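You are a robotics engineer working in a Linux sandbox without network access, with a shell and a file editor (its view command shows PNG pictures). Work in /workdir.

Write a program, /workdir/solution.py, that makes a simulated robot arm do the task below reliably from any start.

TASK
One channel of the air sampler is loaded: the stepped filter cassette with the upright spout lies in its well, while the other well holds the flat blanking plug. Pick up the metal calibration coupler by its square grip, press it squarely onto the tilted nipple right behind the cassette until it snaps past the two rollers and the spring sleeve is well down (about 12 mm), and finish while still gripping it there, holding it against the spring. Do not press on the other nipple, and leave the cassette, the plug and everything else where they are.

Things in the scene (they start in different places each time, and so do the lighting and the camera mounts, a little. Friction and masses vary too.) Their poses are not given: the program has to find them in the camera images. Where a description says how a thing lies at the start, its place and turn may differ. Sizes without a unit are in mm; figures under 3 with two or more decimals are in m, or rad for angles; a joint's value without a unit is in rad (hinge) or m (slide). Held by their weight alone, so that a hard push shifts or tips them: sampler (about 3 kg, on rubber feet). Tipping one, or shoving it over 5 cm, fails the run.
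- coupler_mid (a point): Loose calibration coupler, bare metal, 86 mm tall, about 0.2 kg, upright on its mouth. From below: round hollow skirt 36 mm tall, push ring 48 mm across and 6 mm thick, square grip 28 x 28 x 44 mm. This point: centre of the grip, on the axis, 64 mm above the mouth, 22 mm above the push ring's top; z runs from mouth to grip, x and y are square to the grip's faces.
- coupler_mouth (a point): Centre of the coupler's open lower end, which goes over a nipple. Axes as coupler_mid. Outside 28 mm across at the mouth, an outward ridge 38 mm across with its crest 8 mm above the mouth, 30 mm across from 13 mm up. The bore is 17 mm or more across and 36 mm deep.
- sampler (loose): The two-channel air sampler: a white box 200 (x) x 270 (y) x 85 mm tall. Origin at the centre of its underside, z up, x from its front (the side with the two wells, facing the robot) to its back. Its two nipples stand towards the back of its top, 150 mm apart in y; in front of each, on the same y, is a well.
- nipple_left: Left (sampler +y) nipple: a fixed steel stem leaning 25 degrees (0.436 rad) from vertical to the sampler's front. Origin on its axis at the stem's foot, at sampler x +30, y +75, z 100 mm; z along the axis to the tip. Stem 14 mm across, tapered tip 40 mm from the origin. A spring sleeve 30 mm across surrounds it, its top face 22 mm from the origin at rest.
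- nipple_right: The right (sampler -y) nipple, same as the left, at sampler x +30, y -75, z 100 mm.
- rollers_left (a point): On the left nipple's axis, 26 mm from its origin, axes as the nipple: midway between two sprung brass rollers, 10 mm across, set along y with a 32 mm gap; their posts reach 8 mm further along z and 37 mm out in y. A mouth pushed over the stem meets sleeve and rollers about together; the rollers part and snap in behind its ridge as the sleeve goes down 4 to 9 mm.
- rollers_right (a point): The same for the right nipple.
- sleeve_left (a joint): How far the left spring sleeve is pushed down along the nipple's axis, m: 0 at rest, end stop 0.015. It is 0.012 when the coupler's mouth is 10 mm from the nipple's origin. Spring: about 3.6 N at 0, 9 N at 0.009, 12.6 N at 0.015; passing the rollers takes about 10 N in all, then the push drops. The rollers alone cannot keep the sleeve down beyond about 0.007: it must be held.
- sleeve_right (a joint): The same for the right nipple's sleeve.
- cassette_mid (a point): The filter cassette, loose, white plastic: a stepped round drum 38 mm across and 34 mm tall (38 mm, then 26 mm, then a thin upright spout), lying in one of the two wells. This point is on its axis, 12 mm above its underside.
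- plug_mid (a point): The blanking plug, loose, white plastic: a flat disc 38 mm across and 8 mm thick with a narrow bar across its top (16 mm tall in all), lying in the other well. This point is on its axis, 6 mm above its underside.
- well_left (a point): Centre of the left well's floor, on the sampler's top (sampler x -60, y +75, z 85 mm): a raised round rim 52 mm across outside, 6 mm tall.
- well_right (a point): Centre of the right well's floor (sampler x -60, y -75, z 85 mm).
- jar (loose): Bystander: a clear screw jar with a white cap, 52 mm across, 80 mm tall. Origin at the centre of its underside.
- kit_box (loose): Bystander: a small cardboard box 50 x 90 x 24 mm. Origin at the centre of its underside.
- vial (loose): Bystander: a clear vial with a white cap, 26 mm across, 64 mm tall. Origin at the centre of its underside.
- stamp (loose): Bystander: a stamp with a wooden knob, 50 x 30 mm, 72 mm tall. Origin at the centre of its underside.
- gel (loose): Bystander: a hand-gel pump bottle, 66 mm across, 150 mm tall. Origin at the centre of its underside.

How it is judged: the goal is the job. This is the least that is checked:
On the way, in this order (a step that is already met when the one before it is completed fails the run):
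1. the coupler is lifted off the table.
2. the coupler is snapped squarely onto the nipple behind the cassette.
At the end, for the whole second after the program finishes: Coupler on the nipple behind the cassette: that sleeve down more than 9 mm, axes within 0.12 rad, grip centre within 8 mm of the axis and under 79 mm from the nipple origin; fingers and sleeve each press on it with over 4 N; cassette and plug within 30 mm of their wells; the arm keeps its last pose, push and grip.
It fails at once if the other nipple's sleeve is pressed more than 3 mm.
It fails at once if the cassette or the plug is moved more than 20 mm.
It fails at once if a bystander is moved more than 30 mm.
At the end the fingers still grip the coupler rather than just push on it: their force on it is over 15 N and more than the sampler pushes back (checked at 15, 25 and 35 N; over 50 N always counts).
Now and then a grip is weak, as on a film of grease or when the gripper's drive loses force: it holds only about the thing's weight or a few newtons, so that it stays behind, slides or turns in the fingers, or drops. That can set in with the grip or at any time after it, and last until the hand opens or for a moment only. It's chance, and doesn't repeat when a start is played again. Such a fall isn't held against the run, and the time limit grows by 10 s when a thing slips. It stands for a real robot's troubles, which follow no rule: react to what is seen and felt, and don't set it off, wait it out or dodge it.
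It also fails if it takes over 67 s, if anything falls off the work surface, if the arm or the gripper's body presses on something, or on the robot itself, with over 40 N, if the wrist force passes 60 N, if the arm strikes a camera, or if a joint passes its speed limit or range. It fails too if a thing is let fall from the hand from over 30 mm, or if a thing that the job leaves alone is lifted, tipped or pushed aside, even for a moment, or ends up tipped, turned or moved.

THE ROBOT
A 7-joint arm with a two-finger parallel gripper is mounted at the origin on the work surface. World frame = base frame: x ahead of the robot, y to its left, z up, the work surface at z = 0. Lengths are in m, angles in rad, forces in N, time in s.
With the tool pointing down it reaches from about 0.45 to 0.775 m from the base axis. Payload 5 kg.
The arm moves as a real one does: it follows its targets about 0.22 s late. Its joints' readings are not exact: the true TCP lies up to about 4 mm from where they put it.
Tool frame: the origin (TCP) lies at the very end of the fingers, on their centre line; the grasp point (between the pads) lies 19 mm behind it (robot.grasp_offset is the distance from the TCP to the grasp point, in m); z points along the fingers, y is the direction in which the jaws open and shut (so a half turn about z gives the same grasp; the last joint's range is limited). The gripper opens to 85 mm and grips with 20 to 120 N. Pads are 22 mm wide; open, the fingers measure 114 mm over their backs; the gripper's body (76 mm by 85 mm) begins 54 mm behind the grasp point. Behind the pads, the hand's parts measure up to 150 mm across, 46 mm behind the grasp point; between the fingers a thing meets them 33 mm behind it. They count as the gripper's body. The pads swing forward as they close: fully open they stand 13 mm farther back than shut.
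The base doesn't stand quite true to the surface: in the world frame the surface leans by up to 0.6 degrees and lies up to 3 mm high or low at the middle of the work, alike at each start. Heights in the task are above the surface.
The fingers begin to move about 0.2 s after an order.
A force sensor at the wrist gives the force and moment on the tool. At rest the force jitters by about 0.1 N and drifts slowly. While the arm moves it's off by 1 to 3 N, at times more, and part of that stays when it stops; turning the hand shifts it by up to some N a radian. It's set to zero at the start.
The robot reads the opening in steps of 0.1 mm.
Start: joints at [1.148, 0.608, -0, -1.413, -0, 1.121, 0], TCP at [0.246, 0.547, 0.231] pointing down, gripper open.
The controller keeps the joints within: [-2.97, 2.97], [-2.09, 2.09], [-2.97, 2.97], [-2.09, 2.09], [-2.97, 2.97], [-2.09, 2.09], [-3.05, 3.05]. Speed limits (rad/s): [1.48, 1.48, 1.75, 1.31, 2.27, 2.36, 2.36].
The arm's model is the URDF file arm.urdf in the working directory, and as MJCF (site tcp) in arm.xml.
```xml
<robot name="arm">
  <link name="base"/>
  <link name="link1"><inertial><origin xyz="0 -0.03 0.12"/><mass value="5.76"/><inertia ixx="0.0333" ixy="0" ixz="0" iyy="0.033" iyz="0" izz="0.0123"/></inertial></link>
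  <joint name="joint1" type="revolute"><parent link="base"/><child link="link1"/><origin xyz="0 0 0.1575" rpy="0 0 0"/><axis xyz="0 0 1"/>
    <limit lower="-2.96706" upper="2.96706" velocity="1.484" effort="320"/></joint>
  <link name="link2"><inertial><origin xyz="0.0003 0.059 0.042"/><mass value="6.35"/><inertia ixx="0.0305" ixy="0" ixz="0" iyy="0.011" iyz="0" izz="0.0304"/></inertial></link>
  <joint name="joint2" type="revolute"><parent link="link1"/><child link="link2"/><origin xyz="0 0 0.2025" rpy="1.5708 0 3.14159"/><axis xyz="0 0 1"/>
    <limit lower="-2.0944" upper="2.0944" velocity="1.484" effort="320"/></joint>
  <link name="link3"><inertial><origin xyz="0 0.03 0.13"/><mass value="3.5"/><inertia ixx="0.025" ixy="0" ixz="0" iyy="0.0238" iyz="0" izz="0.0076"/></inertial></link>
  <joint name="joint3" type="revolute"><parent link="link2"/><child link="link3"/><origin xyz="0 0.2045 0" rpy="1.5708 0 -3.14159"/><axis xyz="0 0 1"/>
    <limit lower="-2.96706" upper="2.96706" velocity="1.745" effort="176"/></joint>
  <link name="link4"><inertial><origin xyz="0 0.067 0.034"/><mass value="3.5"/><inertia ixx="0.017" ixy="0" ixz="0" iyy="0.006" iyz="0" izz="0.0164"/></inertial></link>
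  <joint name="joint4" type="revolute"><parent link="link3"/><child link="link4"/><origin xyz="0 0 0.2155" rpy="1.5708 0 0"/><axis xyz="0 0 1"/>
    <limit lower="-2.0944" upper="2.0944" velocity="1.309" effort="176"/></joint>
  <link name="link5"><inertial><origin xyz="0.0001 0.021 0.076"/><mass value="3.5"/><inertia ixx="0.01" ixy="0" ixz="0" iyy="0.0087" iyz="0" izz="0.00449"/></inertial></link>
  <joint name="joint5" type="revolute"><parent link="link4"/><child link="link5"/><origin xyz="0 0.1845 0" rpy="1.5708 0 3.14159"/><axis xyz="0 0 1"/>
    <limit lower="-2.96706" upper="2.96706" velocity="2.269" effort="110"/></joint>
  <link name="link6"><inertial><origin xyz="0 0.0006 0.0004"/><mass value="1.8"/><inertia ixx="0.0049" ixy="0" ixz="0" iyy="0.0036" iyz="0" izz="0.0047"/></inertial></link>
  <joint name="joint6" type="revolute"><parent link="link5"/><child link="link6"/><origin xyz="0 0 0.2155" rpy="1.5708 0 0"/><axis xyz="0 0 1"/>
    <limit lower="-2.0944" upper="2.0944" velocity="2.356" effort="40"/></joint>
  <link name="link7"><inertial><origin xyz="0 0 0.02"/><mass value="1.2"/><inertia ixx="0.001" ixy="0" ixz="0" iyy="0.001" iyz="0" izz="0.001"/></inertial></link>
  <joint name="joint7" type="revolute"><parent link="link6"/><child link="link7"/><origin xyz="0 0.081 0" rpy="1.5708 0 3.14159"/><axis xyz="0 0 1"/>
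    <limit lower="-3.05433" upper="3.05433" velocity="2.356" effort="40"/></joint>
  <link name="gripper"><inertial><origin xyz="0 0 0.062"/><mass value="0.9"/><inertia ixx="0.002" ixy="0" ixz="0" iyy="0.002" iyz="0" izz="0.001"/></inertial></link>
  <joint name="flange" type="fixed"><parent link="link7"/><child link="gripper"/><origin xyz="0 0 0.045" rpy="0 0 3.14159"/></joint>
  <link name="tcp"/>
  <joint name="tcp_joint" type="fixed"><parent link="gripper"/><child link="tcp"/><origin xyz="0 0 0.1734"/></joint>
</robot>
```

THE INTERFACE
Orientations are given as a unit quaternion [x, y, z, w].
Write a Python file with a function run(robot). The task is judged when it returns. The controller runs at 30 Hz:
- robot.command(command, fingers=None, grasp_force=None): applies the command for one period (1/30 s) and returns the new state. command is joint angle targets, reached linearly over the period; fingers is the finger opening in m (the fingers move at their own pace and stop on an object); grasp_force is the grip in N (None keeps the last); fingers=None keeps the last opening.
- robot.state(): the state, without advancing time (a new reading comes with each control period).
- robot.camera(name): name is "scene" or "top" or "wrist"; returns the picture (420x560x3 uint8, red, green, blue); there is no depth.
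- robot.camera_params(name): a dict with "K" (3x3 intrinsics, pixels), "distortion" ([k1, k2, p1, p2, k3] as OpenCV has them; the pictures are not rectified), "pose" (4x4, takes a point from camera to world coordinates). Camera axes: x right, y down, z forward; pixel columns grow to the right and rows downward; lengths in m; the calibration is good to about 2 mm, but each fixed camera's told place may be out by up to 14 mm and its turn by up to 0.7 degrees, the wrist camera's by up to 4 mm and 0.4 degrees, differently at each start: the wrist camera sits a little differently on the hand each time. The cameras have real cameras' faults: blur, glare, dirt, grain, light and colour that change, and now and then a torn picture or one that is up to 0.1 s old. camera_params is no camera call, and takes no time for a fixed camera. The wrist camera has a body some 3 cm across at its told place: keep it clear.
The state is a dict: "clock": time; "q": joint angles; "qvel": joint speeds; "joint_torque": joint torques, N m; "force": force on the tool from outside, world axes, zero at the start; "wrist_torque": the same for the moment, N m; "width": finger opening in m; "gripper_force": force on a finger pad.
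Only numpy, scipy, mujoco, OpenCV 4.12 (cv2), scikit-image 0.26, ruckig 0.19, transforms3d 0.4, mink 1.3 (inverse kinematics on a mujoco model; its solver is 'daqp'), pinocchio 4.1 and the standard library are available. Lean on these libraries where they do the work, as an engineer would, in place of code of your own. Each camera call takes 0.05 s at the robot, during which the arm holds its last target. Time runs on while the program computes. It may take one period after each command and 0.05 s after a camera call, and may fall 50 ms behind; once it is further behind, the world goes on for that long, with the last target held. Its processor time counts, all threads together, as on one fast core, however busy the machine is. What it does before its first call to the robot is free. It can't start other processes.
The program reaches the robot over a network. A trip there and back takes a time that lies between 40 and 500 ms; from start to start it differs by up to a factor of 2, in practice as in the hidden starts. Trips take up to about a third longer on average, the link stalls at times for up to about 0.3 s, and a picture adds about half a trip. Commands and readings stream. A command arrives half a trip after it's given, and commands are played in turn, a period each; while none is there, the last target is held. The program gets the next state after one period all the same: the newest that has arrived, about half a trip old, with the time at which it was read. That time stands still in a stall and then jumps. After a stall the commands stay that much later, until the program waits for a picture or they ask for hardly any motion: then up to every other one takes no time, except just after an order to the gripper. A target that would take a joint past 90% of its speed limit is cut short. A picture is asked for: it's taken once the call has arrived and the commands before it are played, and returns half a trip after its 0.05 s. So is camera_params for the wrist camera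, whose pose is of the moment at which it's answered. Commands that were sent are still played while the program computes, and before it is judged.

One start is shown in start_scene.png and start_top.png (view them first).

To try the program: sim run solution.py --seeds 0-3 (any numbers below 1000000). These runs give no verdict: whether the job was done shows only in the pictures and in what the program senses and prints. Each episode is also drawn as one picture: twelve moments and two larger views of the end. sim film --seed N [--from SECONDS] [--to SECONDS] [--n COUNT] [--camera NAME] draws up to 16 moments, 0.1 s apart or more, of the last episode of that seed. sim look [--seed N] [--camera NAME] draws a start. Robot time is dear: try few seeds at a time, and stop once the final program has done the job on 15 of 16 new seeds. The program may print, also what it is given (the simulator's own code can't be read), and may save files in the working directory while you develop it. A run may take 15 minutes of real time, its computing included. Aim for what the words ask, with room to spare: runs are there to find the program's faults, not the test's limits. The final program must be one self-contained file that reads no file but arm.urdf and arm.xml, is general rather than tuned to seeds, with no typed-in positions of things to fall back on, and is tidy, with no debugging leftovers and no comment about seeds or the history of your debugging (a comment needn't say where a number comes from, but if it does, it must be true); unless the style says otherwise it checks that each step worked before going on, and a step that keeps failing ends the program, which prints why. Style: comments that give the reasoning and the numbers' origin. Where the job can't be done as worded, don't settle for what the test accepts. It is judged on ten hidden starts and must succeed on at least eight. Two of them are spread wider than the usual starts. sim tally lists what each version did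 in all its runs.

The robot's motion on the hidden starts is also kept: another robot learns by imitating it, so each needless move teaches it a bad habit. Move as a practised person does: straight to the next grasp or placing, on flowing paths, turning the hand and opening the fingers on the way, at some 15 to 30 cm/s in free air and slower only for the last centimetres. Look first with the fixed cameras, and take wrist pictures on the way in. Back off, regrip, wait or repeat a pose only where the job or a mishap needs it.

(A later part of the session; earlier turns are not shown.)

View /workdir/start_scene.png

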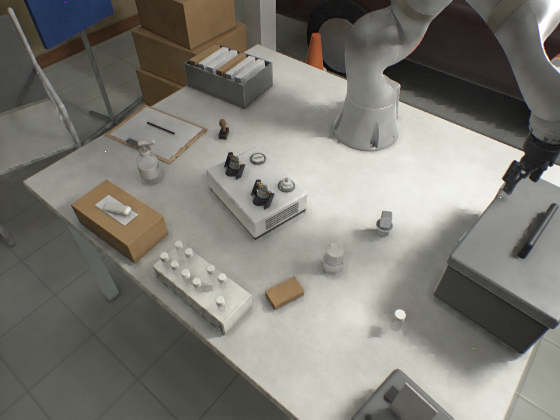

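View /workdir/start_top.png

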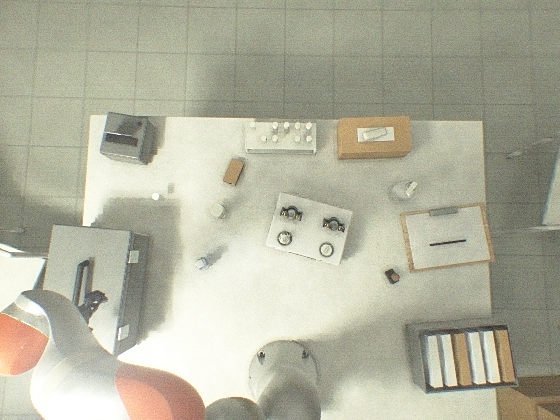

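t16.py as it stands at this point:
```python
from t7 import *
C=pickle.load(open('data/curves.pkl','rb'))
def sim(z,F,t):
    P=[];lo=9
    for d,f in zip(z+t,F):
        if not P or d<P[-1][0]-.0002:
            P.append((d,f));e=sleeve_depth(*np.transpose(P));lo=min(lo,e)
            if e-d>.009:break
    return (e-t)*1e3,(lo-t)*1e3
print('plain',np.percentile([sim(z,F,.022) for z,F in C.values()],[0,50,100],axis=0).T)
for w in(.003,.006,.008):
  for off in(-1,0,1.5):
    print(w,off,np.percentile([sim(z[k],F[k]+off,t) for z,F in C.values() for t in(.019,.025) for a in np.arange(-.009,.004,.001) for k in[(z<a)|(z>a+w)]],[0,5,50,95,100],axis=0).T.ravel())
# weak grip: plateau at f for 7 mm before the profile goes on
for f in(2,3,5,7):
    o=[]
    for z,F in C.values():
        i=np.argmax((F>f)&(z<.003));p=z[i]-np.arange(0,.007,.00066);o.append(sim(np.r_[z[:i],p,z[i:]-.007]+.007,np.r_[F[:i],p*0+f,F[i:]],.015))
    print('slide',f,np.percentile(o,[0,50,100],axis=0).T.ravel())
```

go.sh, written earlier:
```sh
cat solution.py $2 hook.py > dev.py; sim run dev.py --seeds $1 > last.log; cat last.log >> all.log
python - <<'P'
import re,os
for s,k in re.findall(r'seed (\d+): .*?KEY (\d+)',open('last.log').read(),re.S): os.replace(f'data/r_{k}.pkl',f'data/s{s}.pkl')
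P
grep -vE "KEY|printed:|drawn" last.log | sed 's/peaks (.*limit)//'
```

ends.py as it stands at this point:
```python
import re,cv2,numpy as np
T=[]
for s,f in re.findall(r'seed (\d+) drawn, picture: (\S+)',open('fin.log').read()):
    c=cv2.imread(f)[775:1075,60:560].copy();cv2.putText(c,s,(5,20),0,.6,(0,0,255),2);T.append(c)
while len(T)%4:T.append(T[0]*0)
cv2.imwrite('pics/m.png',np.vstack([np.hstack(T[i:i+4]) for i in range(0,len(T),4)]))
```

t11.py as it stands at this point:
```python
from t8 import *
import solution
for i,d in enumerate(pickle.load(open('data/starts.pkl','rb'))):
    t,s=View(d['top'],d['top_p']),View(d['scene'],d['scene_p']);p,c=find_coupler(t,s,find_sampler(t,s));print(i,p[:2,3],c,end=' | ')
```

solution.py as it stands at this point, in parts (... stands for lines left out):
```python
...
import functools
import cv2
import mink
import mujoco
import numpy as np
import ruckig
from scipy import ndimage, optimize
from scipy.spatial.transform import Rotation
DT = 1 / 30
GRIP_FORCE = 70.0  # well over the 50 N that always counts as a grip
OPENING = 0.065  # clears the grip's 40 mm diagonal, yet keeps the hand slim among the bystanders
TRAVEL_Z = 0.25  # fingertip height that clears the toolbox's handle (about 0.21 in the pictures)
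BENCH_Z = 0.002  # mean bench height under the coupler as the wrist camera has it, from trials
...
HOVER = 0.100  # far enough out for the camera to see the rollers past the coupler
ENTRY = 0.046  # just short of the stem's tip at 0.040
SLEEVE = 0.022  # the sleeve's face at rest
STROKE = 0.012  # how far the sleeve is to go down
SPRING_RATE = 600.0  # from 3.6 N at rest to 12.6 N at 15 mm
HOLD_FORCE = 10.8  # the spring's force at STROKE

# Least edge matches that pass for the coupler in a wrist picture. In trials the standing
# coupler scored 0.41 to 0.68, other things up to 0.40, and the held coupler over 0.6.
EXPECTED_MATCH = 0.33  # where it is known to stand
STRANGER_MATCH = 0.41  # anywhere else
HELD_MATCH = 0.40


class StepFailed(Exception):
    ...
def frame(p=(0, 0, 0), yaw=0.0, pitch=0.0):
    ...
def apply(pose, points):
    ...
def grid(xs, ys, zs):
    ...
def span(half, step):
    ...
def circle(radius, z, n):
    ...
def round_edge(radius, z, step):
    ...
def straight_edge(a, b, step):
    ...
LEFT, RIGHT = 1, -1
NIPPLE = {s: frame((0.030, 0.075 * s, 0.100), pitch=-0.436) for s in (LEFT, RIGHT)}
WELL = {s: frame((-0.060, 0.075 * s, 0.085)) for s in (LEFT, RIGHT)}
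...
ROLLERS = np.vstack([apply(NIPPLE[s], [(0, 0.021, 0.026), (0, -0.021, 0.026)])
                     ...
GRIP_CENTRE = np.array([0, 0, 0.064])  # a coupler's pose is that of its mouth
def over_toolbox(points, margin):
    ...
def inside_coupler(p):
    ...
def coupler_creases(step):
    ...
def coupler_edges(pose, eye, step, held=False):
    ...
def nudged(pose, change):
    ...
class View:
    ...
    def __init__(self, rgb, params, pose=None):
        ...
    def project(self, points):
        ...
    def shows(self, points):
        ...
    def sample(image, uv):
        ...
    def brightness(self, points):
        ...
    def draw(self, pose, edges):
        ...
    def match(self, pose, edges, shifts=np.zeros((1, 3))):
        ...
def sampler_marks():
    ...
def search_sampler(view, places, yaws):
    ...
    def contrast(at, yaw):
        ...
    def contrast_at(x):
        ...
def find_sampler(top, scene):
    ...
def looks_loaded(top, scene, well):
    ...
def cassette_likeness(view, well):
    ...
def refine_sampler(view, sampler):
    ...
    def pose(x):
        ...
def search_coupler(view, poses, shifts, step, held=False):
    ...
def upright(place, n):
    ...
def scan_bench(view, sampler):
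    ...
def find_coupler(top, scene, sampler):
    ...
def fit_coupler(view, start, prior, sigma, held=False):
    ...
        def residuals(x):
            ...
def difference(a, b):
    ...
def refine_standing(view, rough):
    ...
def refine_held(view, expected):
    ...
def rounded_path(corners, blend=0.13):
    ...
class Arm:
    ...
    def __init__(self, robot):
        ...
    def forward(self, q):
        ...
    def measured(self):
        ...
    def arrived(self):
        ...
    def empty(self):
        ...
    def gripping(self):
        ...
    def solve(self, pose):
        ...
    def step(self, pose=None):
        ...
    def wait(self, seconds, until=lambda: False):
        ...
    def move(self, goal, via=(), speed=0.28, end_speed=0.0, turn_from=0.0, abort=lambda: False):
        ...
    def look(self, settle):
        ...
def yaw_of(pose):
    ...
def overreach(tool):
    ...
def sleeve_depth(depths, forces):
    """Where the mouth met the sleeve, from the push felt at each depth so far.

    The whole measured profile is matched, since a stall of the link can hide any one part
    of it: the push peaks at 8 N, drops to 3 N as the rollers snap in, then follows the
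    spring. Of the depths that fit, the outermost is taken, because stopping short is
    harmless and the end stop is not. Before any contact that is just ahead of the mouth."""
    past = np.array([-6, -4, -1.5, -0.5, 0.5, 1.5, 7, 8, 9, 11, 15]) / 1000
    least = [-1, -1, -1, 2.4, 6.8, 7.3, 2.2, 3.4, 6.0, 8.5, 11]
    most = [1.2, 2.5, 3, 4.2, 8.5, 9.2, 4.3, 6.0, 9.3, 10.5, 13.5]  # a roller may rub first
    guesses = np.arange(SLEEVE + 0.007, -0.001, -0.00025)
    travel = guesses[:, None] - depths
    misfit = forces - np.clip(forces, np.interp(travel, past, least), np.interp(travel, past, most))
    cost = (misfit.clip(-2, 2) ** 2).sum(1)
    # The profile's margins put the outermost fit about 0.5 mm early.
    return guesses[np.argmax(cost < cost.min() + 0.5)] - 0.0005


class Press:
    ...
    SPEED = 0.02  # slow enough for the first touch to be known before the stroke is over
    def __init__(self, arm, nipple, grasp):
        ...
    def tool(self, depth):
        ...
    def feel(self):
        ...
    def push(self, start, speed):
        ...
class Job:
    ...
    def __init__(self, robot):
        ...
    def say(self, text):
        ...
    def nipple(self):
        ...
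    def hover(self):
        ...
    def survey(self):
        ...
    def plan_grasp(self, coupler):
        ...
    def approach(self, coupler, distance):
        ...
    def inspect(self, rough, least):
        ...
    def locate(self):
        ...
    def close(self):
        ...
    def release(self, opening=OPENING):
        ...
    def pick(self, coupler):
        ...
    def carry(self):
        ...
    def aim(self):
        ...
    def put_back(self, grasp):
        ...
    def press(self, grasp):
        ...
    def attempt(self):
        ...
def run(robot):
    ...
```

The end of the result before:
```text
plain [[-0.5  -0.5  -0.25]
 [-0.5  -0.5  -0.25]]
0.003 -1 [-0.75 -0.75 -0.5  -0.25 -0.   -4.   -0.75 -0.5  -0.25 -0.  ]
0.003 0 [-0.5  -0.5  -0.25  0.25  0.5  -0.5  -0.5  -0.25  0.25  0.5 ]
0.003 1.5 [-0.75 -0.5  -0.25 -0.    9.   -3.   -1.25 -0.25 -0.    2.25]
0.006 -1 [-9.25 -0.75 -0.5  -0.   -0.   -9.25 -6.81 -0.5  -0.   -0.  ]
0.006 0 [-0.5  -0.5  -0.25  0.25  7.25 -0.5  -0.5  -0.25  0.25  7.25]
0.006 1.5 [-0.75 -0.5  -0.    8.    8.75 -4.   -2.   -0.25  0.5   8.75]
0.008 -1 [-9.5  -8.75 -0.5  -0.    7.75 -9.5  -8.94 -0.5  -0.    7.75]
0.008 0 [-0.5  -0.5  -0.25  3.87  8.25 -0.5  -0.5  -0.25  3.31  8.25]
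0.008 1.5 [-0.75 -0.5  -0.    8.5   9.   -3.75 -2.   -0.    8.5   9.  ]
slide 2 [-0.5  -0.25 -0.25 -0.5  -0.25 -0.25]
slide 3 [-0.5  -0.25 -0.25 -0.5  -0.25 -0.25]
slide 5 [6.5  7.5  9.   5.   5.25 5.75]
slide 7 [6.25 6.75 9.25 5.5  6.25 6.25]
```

```bash
cd /workdir; python - <<'E'
s=open('solution.py').read()
s=s.replace("least = [-1, -1, -1, 2.4, 6.8, 7.3, 2.2, 3.4, 6.0, 8.5, 11]","least = [-1.5, -1.5, -1.5, 2.0, 6.3, 6.5, 1.2, 2.4, 5.0, 7.5, 10]").replace('''    # The profile's margins put the outermost fit about 0.5 mm early.
''','').replace("cost.min() + 0.5)] - 0.0005","cost.min() + 0.5)]").replace("    past = np.array([-6","    # Bounds on the push against the travel past the touch, with room for the sensor's drift.\n    past = np.array([-6")
open('solution.py','w').write(s)
E
python t16.py; bash go.sh 1006-1007
```

```text
plain [[-0.    0.25  0.25]
 [-0.    0.25  0.25]]
0.003 -1 [-0.25 -0.25 -0.    0.75  1.   -0.25 -0.25 -0.    0.75  1.  ]
0.003 0 [-0.   -0.    0.25  1.    1.5  -0.   -0.    0.25  1.    1.5 ]
0.003 1.5 [-0.25 -0.    0.25  0.75 10.   -2.5  -0.75  0.25  0.5   2.75]
0.006 -1 [-0.25 -0.   -0.    0.75  7.75 -0.25 -0.   -0.    0.75  7.75]
0.006 0 [-0.   -0.    0.25  1.5   8.75 -0.   -0.    0.25  1.5   8.25]
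0.006 1.5 [-0.25 -0.    0.5   8.5   9.75 -3.75 -1.5   0.25  7.75  9.25]
0.008 -1 [-0.25 -0.    0.25  7.69  8.75 -0.25 -0.    0.25  7.44  8.75]
0.008 0 [-0.    0.25  0.75  8.5   9.   -0.   -0.    0.75  8.5   9.  ]
0.008 1.5 [-0.25 -0.    0.75  9.25 10.   -3.75 -1.44  0.75  9.25 10.  ]
slide 2 [0.25 0.25 0.5  0.25 0.25 0.5 ]
slide 3 [-0.    0.5   0.75 -0.    0.5   0.75]
slide 5 [ 7.5   7.5  10.    6.25  6.25  7.  ]
slide 7 [6.75 7.25 8.   6.   6.75 6.75]
seed 1006: ran (17.91 s, 0.78 s of it while the program computed)
  : {'wrist_N': 8.14, 'joint_speed': 0.41}
      4.6 s  coupler at [0.51  0.341], match 0.55
     10.8 s  right nipple at [ 0.637 -0.118  0.104]
     14.3 s  snapped on: sleeve met at 23.0 mm, hand pushed 11.7 mm further, holding 9.7 N with a grip of 70 N
     14.3 s  done
    after [-0.   1.5  0.1] 70
seed 1007: ran (17.52 s, 0.79 s of it while the program computed)
  : {'wrist_N': 7.38, 'joint_speed': 0.4}
      4.8 s  coupler at [0.456 0.379], match 0.54
     10.8 s  left nipple at [ 0.543 -0.071  0.106]
     14.1 s  snapped on: sleeve met at 22.7 mm, hand pushed 11.7 mm further, holding 9.9 N with a grip of 70 N
     14.1 s  done
    after [-0.1 -0.   0.2] 70
2 run
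```

```bash
cd /workdir; sed -n '48,/the job$/p' solution.py | grep -nE "#|\"\"\"" ; grep -nE "DBG|seed|pickle|rim_cover|refine_slipped" solution.py; sim run solution.py --seeds 2000-2015 > fin.log; grep -vE "printed:|drawn| done" fin.log | sed 's/peaks (.*limit)//'; python ends.py
```

View /workdir/pics/m.png

```text
3:    """4x4 pose: at p, turned about z by yaw, then about its own y by pitch."""
28:    """Edge samples are rows of (point, unit tangent)."""
43:# Roller centres from left to right: half the 32 mm gap plus a 5 mm radius off each axis.
46:GRIP_CENTRE = np.array([0, 0, 0.064])  # a coupler's pose is that of its mouth
50:    """Keep-out zone for the toolbox under the start pose. It is part of the bench's fittings;
51:    its near corner, 0.18 high, was triangulated from the fixed cameras."""
56:    """Which points lie in the metal, less a skin so that edges don't hide themselves."""
68:    # The pictures show the grip's edges bevelled: they appear 0.5 mm inside, 1.5 mm at the top.
78:    """The coupler's edges that can be seen from eye, in the coupler's frame."""
82:    for a in np.arctan2(eye[1], eye[0]) + np.array([graze, -graze]):  # the skirt's outline
91:        # Only what stands out against the white sampler: the ridge, the ring on either side
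92:        # of it, and the far top edge where it shows between the fingers' links.
100:    """A coupler pose after a shift and a turn about its grip centre, in its own axes."""
107:# ---------------------------------------------------------------- pictures
110:    """A picture and the camera that took it."""
113:        self.K, self.k1 = params["K"], params["distortion"][0]  # the other terms are zero
116:        # The wrist picture is soft anyway, so more smoothing costs it no detail.
120:        # In log brightness a contrast is the same in any light.
125:        # Bare metal may be lighter or darker than its background, so edges are matched by
126:        # direction alone (doubled angle), faded out where they drown in the grain.
152:        """Pixels and unit normals of edge samples."""
159:        """How well the edges fit after each small world shift: 1 is perfect, 0 is chance."""
168:# ---------------------------------------------------------------- the sampler
172:    """Points on the four dark features (well rims, brackets) and on the white round them."""
183:    """Best (x, y, yaw), and the log contrast of the weakest of the four features there."""
195:    # The square root favours four fair contrasts over one strong one.
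206:    """The sampler's pose from the fixed cameras, or None. Both views are shifted to agree
207:    on it, which takes out most of the difference between their told places."""
208:    # Anywhere in reach, with its front towards the robot.
222:    """How much a well seems to hold the cassette in the fixed cameras, to compare the two."""
223:    # From above, the cassette's steps shade each other, while the flat plug is evenly white.
230:    # Seen aslant, the 34 mm cassette hides the well's far rim; the low plug does not.
234:    return shading - 0.2 * scene.match(well, far_rim)[0]  # weighted by their scatter in trials
238:    """Edge match of the cassette's steps less that of the plug's bar: over 0 for a cassette.
239:    The steps' heights and the bar's size are estimated from wrist pictures."""
250:    """The sampler's pose from the brass rollers in a wrist picture, or None."""
253:    # The top-hat keeps roller-sized spots, and drops the light's tint and the cardboard.
267:        if peak > 0.06 and count:  # grey parts stay under this
276:    # The sampler stands level, which leaves its place and yaw. The 192 mm between the
277:    # outer rollers give the distance.
286:# ---------------------------------------------------------------- the coupler
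289:    """The best (match, pose) among the poses, each tried at all the world shifts."""
297:    """n poses at a place that cover the square grip's quarter turn."""
302:    """The eight best (match, pose) of an upright coupler on the bench in front of the arm.
303:    The search goes by tiles within which the coupler's outline hardly changes."""
328:    """The coupler's likeliest pose from the fixed cameras, and whether it is a clear find."""
331:    # The scene camera sees it from the side, where its outline is most telling.
334:        # Metal has the bench's colour; wood and cardboard are much redder.
338:        # Its shaded skirt is darker than the bench, unlike the white jar and vial.
342:        # It is usually laid out left of the sampler, which settles close calls.
349:    """Sub-pixel fit of the coupler's edges, from start. sigma says how far the pose may be
350:    from prior, in the six terms of nudged()."""
354:    for width in (2.5, 2.0, 1.5, 1.2, 1.0):  # pixels within which an edge is believed
365:        # Neighbouring samples share their errors, so each counts for less than a pixel.
380:    """The change that nudges coupler pose a into b."""
387:    """(match, pose) of the upright coupler in a wrist picture, within 3 cm of rough."""
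396:    """(slipped, pose) of the coupler in the fingers. The pose is rough if it has slipped."""
397:    # It was gripped standing, so its axis is known; its place is as uncertain as the
398:    # camera's mount (4 mm).
404:    # Arcs fit almost any round outline, but after a slip the top edge no longer fits too.
409:    # Its weight would slide it straight down and swing it towards the vertical.
418:# ---------------------------------------------------------------- the arm
421:    """Dense points along a polyline whose corners are cut by parabolas of up to blend."""
426:        if i < len(corners) - 2:  # leave half of the leg to the next corner
436:    """Cartesian motion, the gripper and the wrist camera."""
442:        # The spare joint is used to keep the elbow up.
451:        self.fingers = None  # an order waiting to go out with the next command
460:        """The tool's pose at the moment of the newest force reading."""
467:        """The fingers have shut well past the 28 mm grip."""
483:        """One control period towards pose, or holding the last target."""
498:        """One flowing move past the via points. The hand turns on the way, from the share
499:        turn_from of the path on. If abort() says so, it brakes and returns False."""
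506:        # A radian counts as 0.2 m: 1.4 rad/s at most, well inside the wrist's limits.
527:        """A wrist picture. The arm trails its target: by about 1 mm 0.2 s after a move and
528:        by 0.3 mm after 0.35 s (measured), and the picture may be 0.1 s old."""
533:# ---------------------------------------------------------------- the job
seed 2000: ran (15.17 s, 0.86 s of it while the program computed)
  : {'wrist_N': 8.25, 'joint_speed': 0.33}
      4.5 s  coupler at [0.442 0.254], match 0.51
     10.1 s  left nipple at [0.657 0.057 0.108]
     13.5 s  snapped on: sleeve met at 21.0 mm, hand pushed 11.7 mm further, holding 9.7 N with a grip of 69 N
seed 2001: ran (17.39 s, 0.82 s of it while the program computed)
  : {'wrist_N': 7.7, 'joint_speed': 0.38}
      4.8 s  coupler at [0.498 0.34 ], match 0.60
     11.9 s  right nipple at [ 0.623 -0.302  0.108]
     15.7 s  snapped on: sleeve met at 22.5 mm, hand pushed 11.6 mm further, holding 9.9 N with a grip of 69 N
seed 2002: ran (16.07 s, 0.88 s of it while the program computed)
  : {'wrist_N': 8.15, 'joint_speed': 0.35}
      4.7 s  coupler at [0.432 0.259], match 0.52
     10.8 s  right nipple at [ 0.608 -0.086  0.107]
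     14.4 s  snapped on: sleeve met at 22.2 mm, hand pushed 11.7 mm further, holding 9.8 N with a grip of 70 N
seed 2003: ran (14.37 s, 0.78 s of it while the program computed)
  : {'wrist_N': 10.17, 'joint_speed': 0.39}
      4.5 s  coupler at [0.423 0.185], match 0.59
      9.4 s  left nipple at [0.578 0.086 0.103]
     12.8 s  snapped on: sleeve met at 20.5 mm, hand pushed 11.7 mm further, holding 10.6 N with a grip of 69 N
seed 2004: ran (16.24 s, 0.8 s of it while the program computed)
  : {'wrist_N': 8.01, 'joint_speed': 0.41}
      4.4 s  coupler at [0.428 0.396], match 0.61
     11.3 s  right nipple at [ 0.564 -0.283  0.106]
     14.6 s  snapped on: sleeve met at 24.0 mm, hand pushed 11.7 mm further, holding 9.9 N with a grip of 70 N
seed 2005: ran (15.76 s, 0.8 s of it while the program computed)
  : {'wrist_N': 8.25, 'joint_speed': 0.38}
      4.6 s  coupler at [0.411 0.364], match 0.61
     10.6 s  left nipple at [0.566 0.052 0.107]
     14.1 s  snapped on: sleeve met at 21.7 mm, hand pushed 11.8 mm further, holding 9.9 N with a grip of 70 N
seed 2006: ran (16.4 s, 0.78 s of it while the program computed)
  : {'wrist_N': 8.25, 'joint_speed': 0.3}
      4.1 s  coupler at [0.403 0.378], match 0.44
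     11.4 s  left nipple at [0.641 0.049 0.106]
     14.8 s  snapped on: sleeve met at 22.5 mm, hand pushed 11.7 mm further, holding 10.1 N with a grip of 70 N
seed 2007: ran (15.73 s, 0.83 s of it while the program computed)
  : {'wrist_N': 8.86, 'joint_speed': 0.42}
      4.7 s  coupler at [0.502 0.224], match 0.56
     10.5 s  left nipple at [ 0.544 -0.096  0.107]
     14.0 s  snapped on: sleeve met at 20.5 mm, hand pushed 11.7 mm further, holding 10.6 N with a grip of 70 N
seed 2008: ran (17.36 s, 0.78 s of it while the program computed)
  : {'wrist_N': 8.58, 'joint_speed': 0.48}
      5.1 s  coupler at [0.495 0.313], match 0.48
     11.9 s  right nipple at [ 0.496 -0.195  0.108]
     15.6 s  snapped on: sleeve met at 21.7 mm, hand pushed 11.7 mm further, holding 10.4 N with a grip of 70 N
seed 2009: ran (22.86 s, 0.72 s of it while the program computed)
  : {'wrist_N': 9.35, 'joint_speed': 0.5}
      4.6 s  coupler at [0.36  0.305], match 0.51
      8.9 s  the grip did not hold: fetching the coupler again
     10.8 s  coupler at [0.36  0.306], match 0.59
     17.6 s  right nipple at [ 0.506 -0.246  0.106]
     21.1 s  snapped on: sleeve met at 22.5 mm, hand pushed 11.7 mm further, holding 10.1 N with a grip of 69 N
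seed 2010: ran (15.26 s, 0.75 s of it while the program computed)
  : {'wrist_N': 7.95, 'joint_speed': 0.4}
      4.7 s  coupler at [0.565 0.295], match 0.53
     10.3 s  left nipple at [ 0.683 -0.079  0.107]
     13.6 s  snapped on: sleeve met at 22.5 mm, hand pushed 11.7 mm further, holding 9.9 N with a grip of 70 N
seed 2011: ran (22.12 s, 0.84 s of it while the program computed)
  : {'wrist_N': 8.11, 'joint_speed': 0.71}
      5.5 s  coupler at [0.636 0.202], match 0.52
      9.5 s  the grip did not hold: fetching the coupler again
     11.3 s  coupler at [0.636 0.203], match 0.52
     17.0 s  left nipple at [ 0.581 -0.104  0.107]
     20.4 s  snapped on: sleeve met at 21.2 mm, hand pushed 11.7 mm further, holding 9.9 N with a grip of 70 N
seed 2012: ran (15.73 s, 0.75 s of it while the program computed)
  : {'wrist_N': 8.56, 'joint_speed': 0.49}
      5.0 s  coupler at [0.577 0.152], match 0.51
     10.7 s  right nipple at [ 0.526 -0.197  0.11 ]
     14.1 s  snapped on: sleeve met at 21.2 mm, hand pushed 11.7 mm further, holding 10.0 N with a grip of 70 N
seed 2013: ran (14.84 s, 0.72 s of it while the program computed)
  : {'wrist_N': 8.39, 'joint_speed': 0.45}
      4.2 s  coupler at [0.411 0.283], match 0.60
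     10.0 s  right nipple at [ 0.556 -0.14   0.104]
     13.3 s  snapped on: sleeve met at 23.5 mm, hand pushed 11.7 mm further, holding 10.0 N with a grip of 70 N
seed 2014: ran (15.37 s, 0.77 s of it while the program computed)
  : {'wrist_N': 7.74, 'joint_speed': 0.34}
      4.6 s  coupler at [0.484 0.323], match 0.46
     10.4 s  left nipple at [ 0.652 -0.017  0.104]
     13.8 s  snapped on: sleeve met at 22.2 mm, hand pushed 11.7 mm further, holding 9.8 N with a grip of 70 N
seed 2015: ran (15.97 s, 0.73 s of it while the program computed)
  : {'wrist_N': 7.92, 'joint_speed': 0.43}
      4.5 s  coupler at [0.352 0.319], match 0.39
     10.6 s  left nipple at [0.55  0.049 0.107]
     14.3 s  snapped on: sleeve met at 23.5 mm, hand pushed 11.6 mm further, holding 10.1 N with a grip of 77 N
16 run
```

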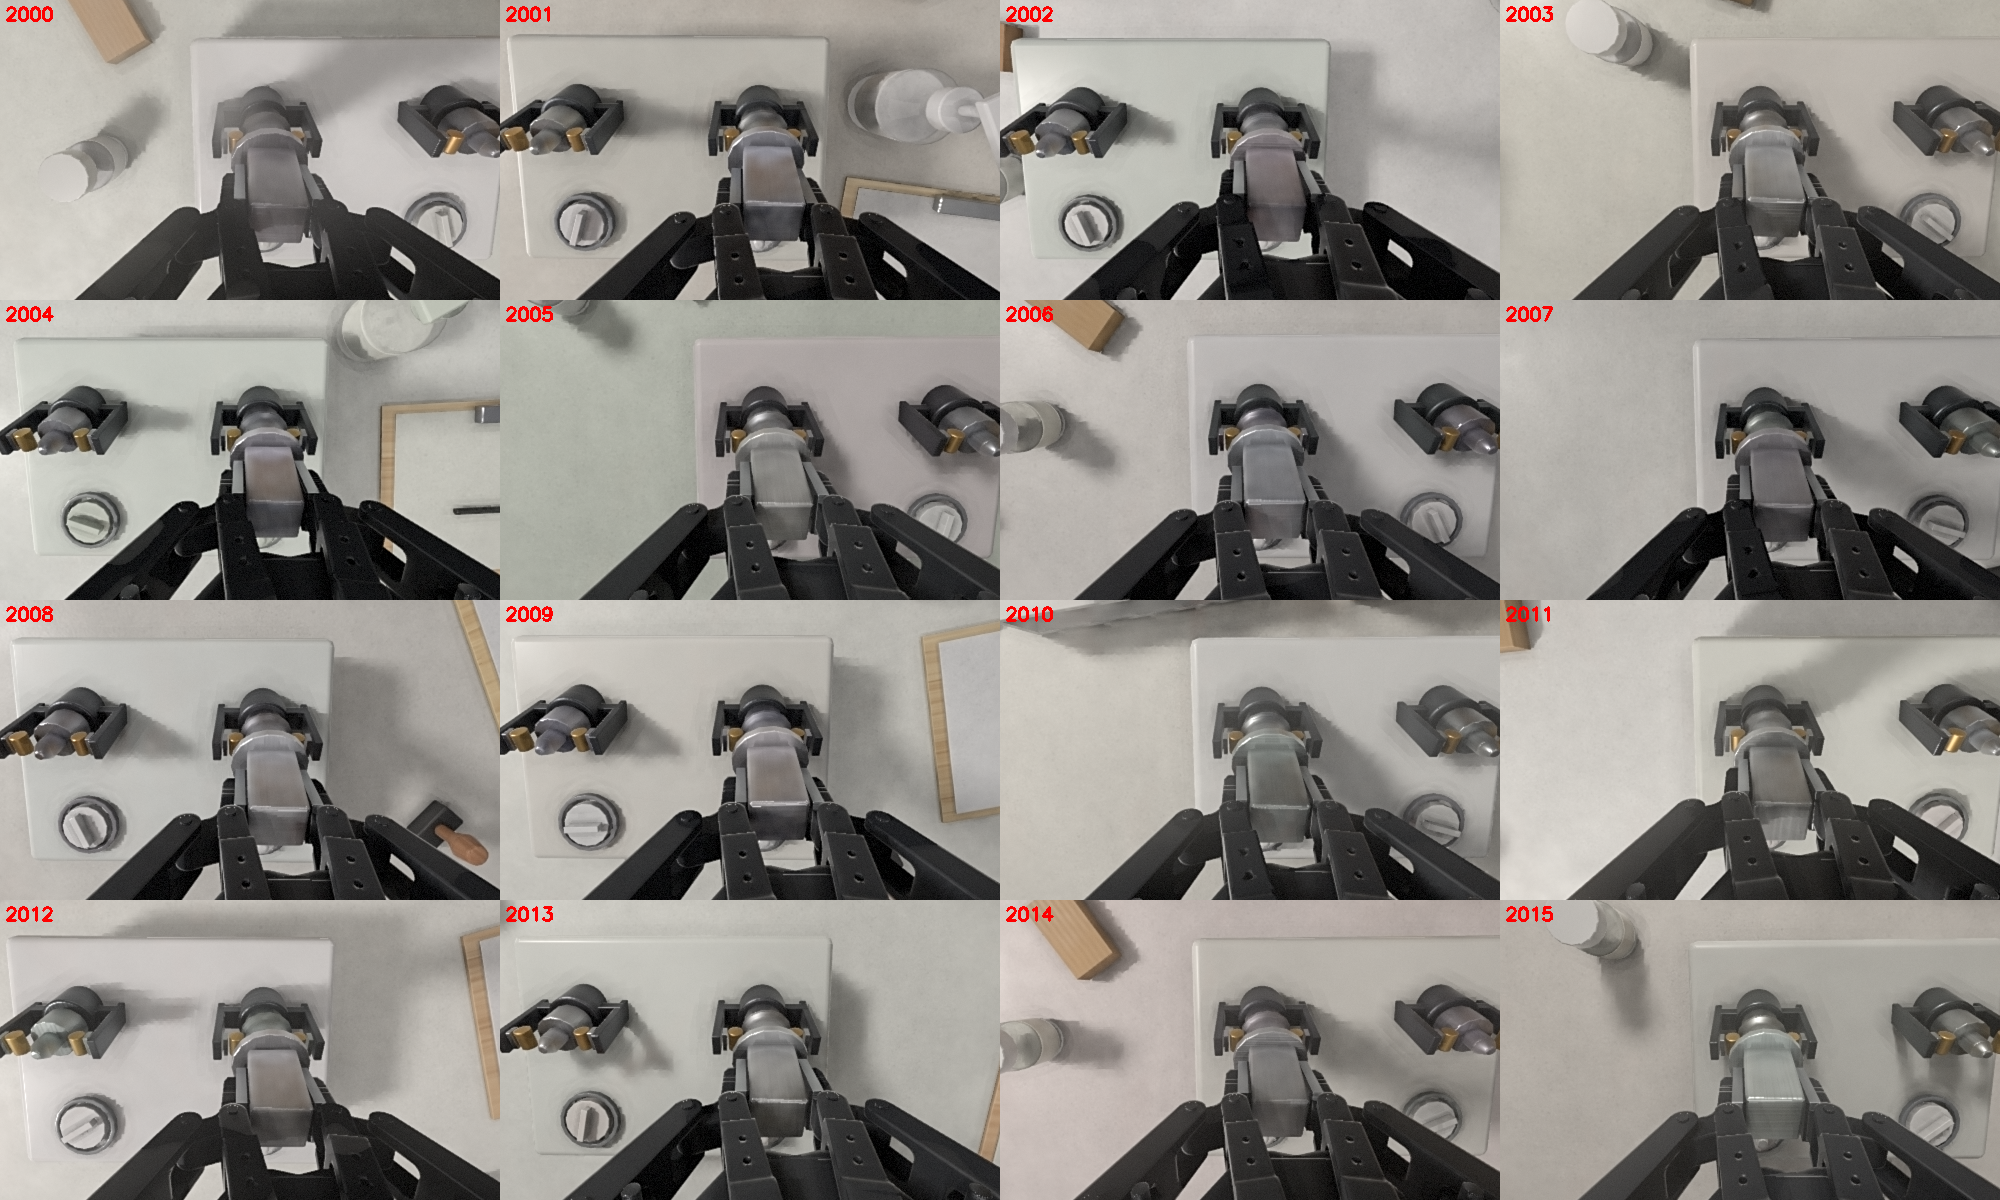

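```bash
cd /workdir; python - <<'E'
import re,cv2,numpy as np
T=[]
for s,f in re.findall(r'seed (\d+) drawn, picture: (\S+)',open('fin.log').read()):
    im=cv2.imread(f,0);a,b=im[:225,:300],im[450:675,900:1200]
    c=cv2.resize(np.dstack([b,b,a])[40:200,20:270],None,fx=2,fy=2,interpolation=cv2.INTER_CUBIC);cv2.putText(c,s,(5,20),0,.6,(0,255,255),2);T.append(c)
cv2.imwrite('pics/m.png',np.vstack([np.hstack(T[i:i+4]) for i in range(0,16,4)]))
E
cp solution.py /tmp/tested.py; sed -i 's/coupler scored 0.41 to 0.68/coupler scored 0.39 to 0.68/; s/bar: over 0 for a cassette\./bar: high for a cassette./' solution.py; diff /tmp/tested.py solution.py; python -c "import solution"
mkdir -p dev; for f in *.py *.log log? go.sh data; do [ $f != solution.py ] && mv $f dev/; done; rm -rf __pycache__; ls; sim tally | tail -30
```

View /workdir/pics/m.png

```text
37c37
< # coupler scored 0.41 to 0.68, other things up to 0.40, and the held coupler over 0.6.
---
> # coupler scored 0.39 to 0.68, other things up to 0.40, and the held coupler over 0.6.
285c285
<     """Edge match of the cassette's steps less that of the plug's bar: over 0 for a cassette.
---
>     """Edge match of the cassette's steps less that of the plug's bar: high for a cassette.
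arm.urdf
arm.xml
dev
pics
solution.py
start_scene.png
start_top.png
versions 1-6: 32 runs
version 7, dev.py: 2 runs, on seeds 0-1; peak wrist force 9 N, highest fall 51 mm, largest shift of a thing to be left alone 18 mm
version 8, dev.py: 2 runs, on seeds 2-3; peak wrist force 62 N, highest fall 0 mm, largest shift of a thing to be left alone 0 mm
version 9, dev.py: 2 runs, on seeds 0-1; peak wrist force 9 N, highest fall 0 mm, largest shift of a thing to be left alone 0 mm
version 10, dev.py: 1 runs, on seeds 4; peak wrist force 8 N, highest fall 0 mm, largest shift of a thing to be left alone 0 mm
version 11, dev.py: 2 runs, on seeds 2-3; peak wrist force 61 N, highest fall 0 mm, largest shift of a thing to be left alone 0 mm
version 12, dev.py: 1 runs, on seeds 2; peak wrist force 14 N, highest fall 0 mm, largest shift of a thing to be left alone 0 mm
version 13, dev.py: 2 runs, on seeds 16-17; peak wrist force 9 N, highest fall 9 mm, largest shift of a thing to be left alone 3 mm
version 14, dev.py: 3 runs, on seeds 17-19; peak wrist force 9 N, highest fall 0 mm, largest shift of a thing to be left alone 0 mm
version 15, solution.py: 16 runs, on seeds 1000-1015; peak wrist force 61 N, highest fall 0 mm, largest shift of a thing to be left alone 0 mm
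version 16, dev.py: 4 runs, on seeds 1006-1007,1011,1015; peak wrist force 62 N, highest fall 0 mm, largest shift of a thing to be left alone 0 mm
version 17, dev.py: 2 runs, on seeds 1006-1007; peak wrist force 8 N, highest fall 0 mm, largest shift of a thing to be left alone 0 mm
version 18, solution.py: 16 runs, on seeds 2000-2015; peak wrist force 10 N, highest fall 0 mm, largest shift of a thing to be left alone 0 mm
The program as it stands hasn't run.
```

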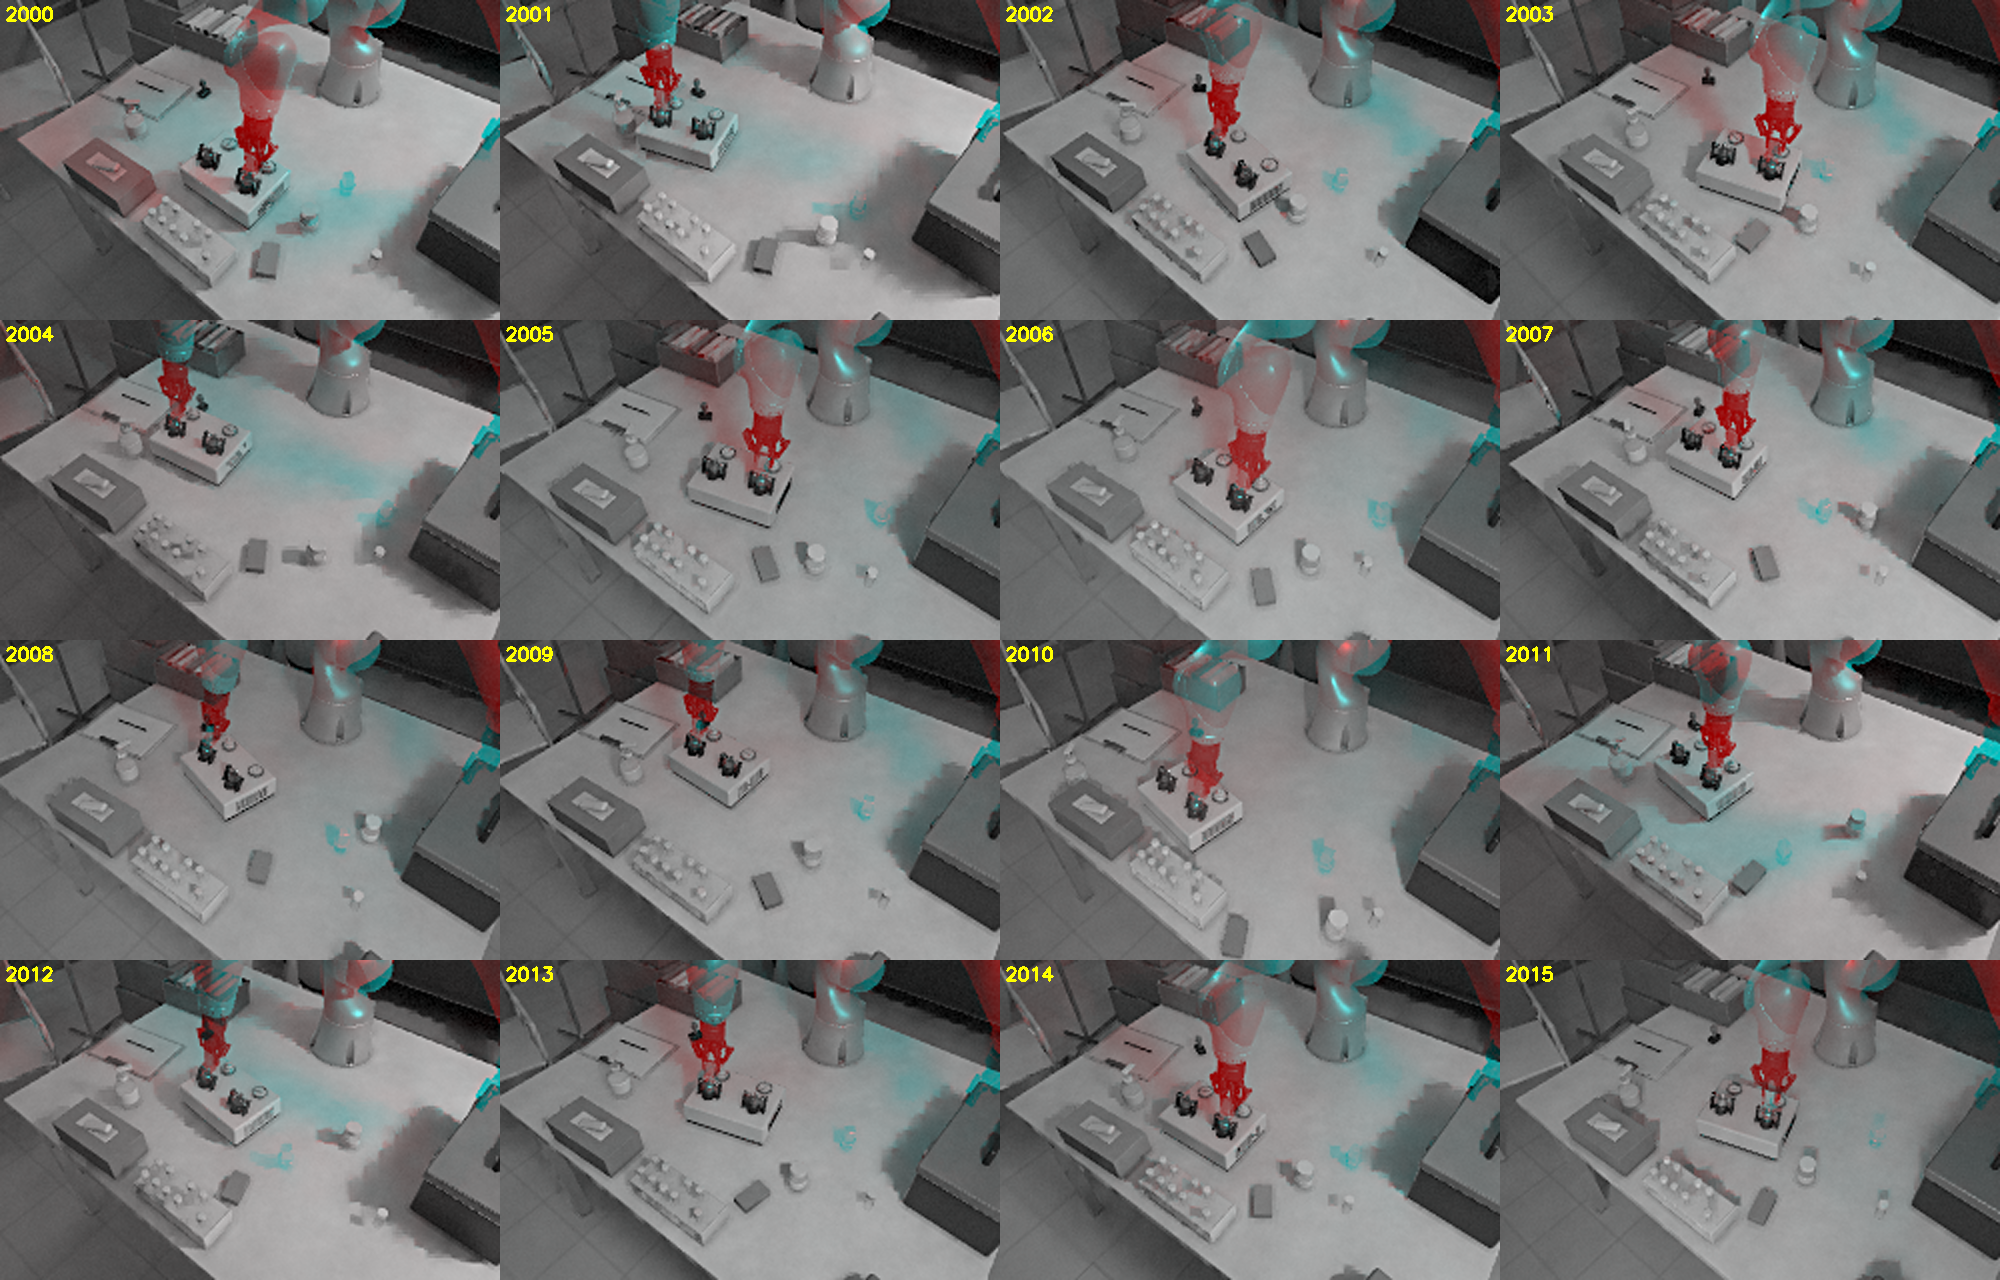

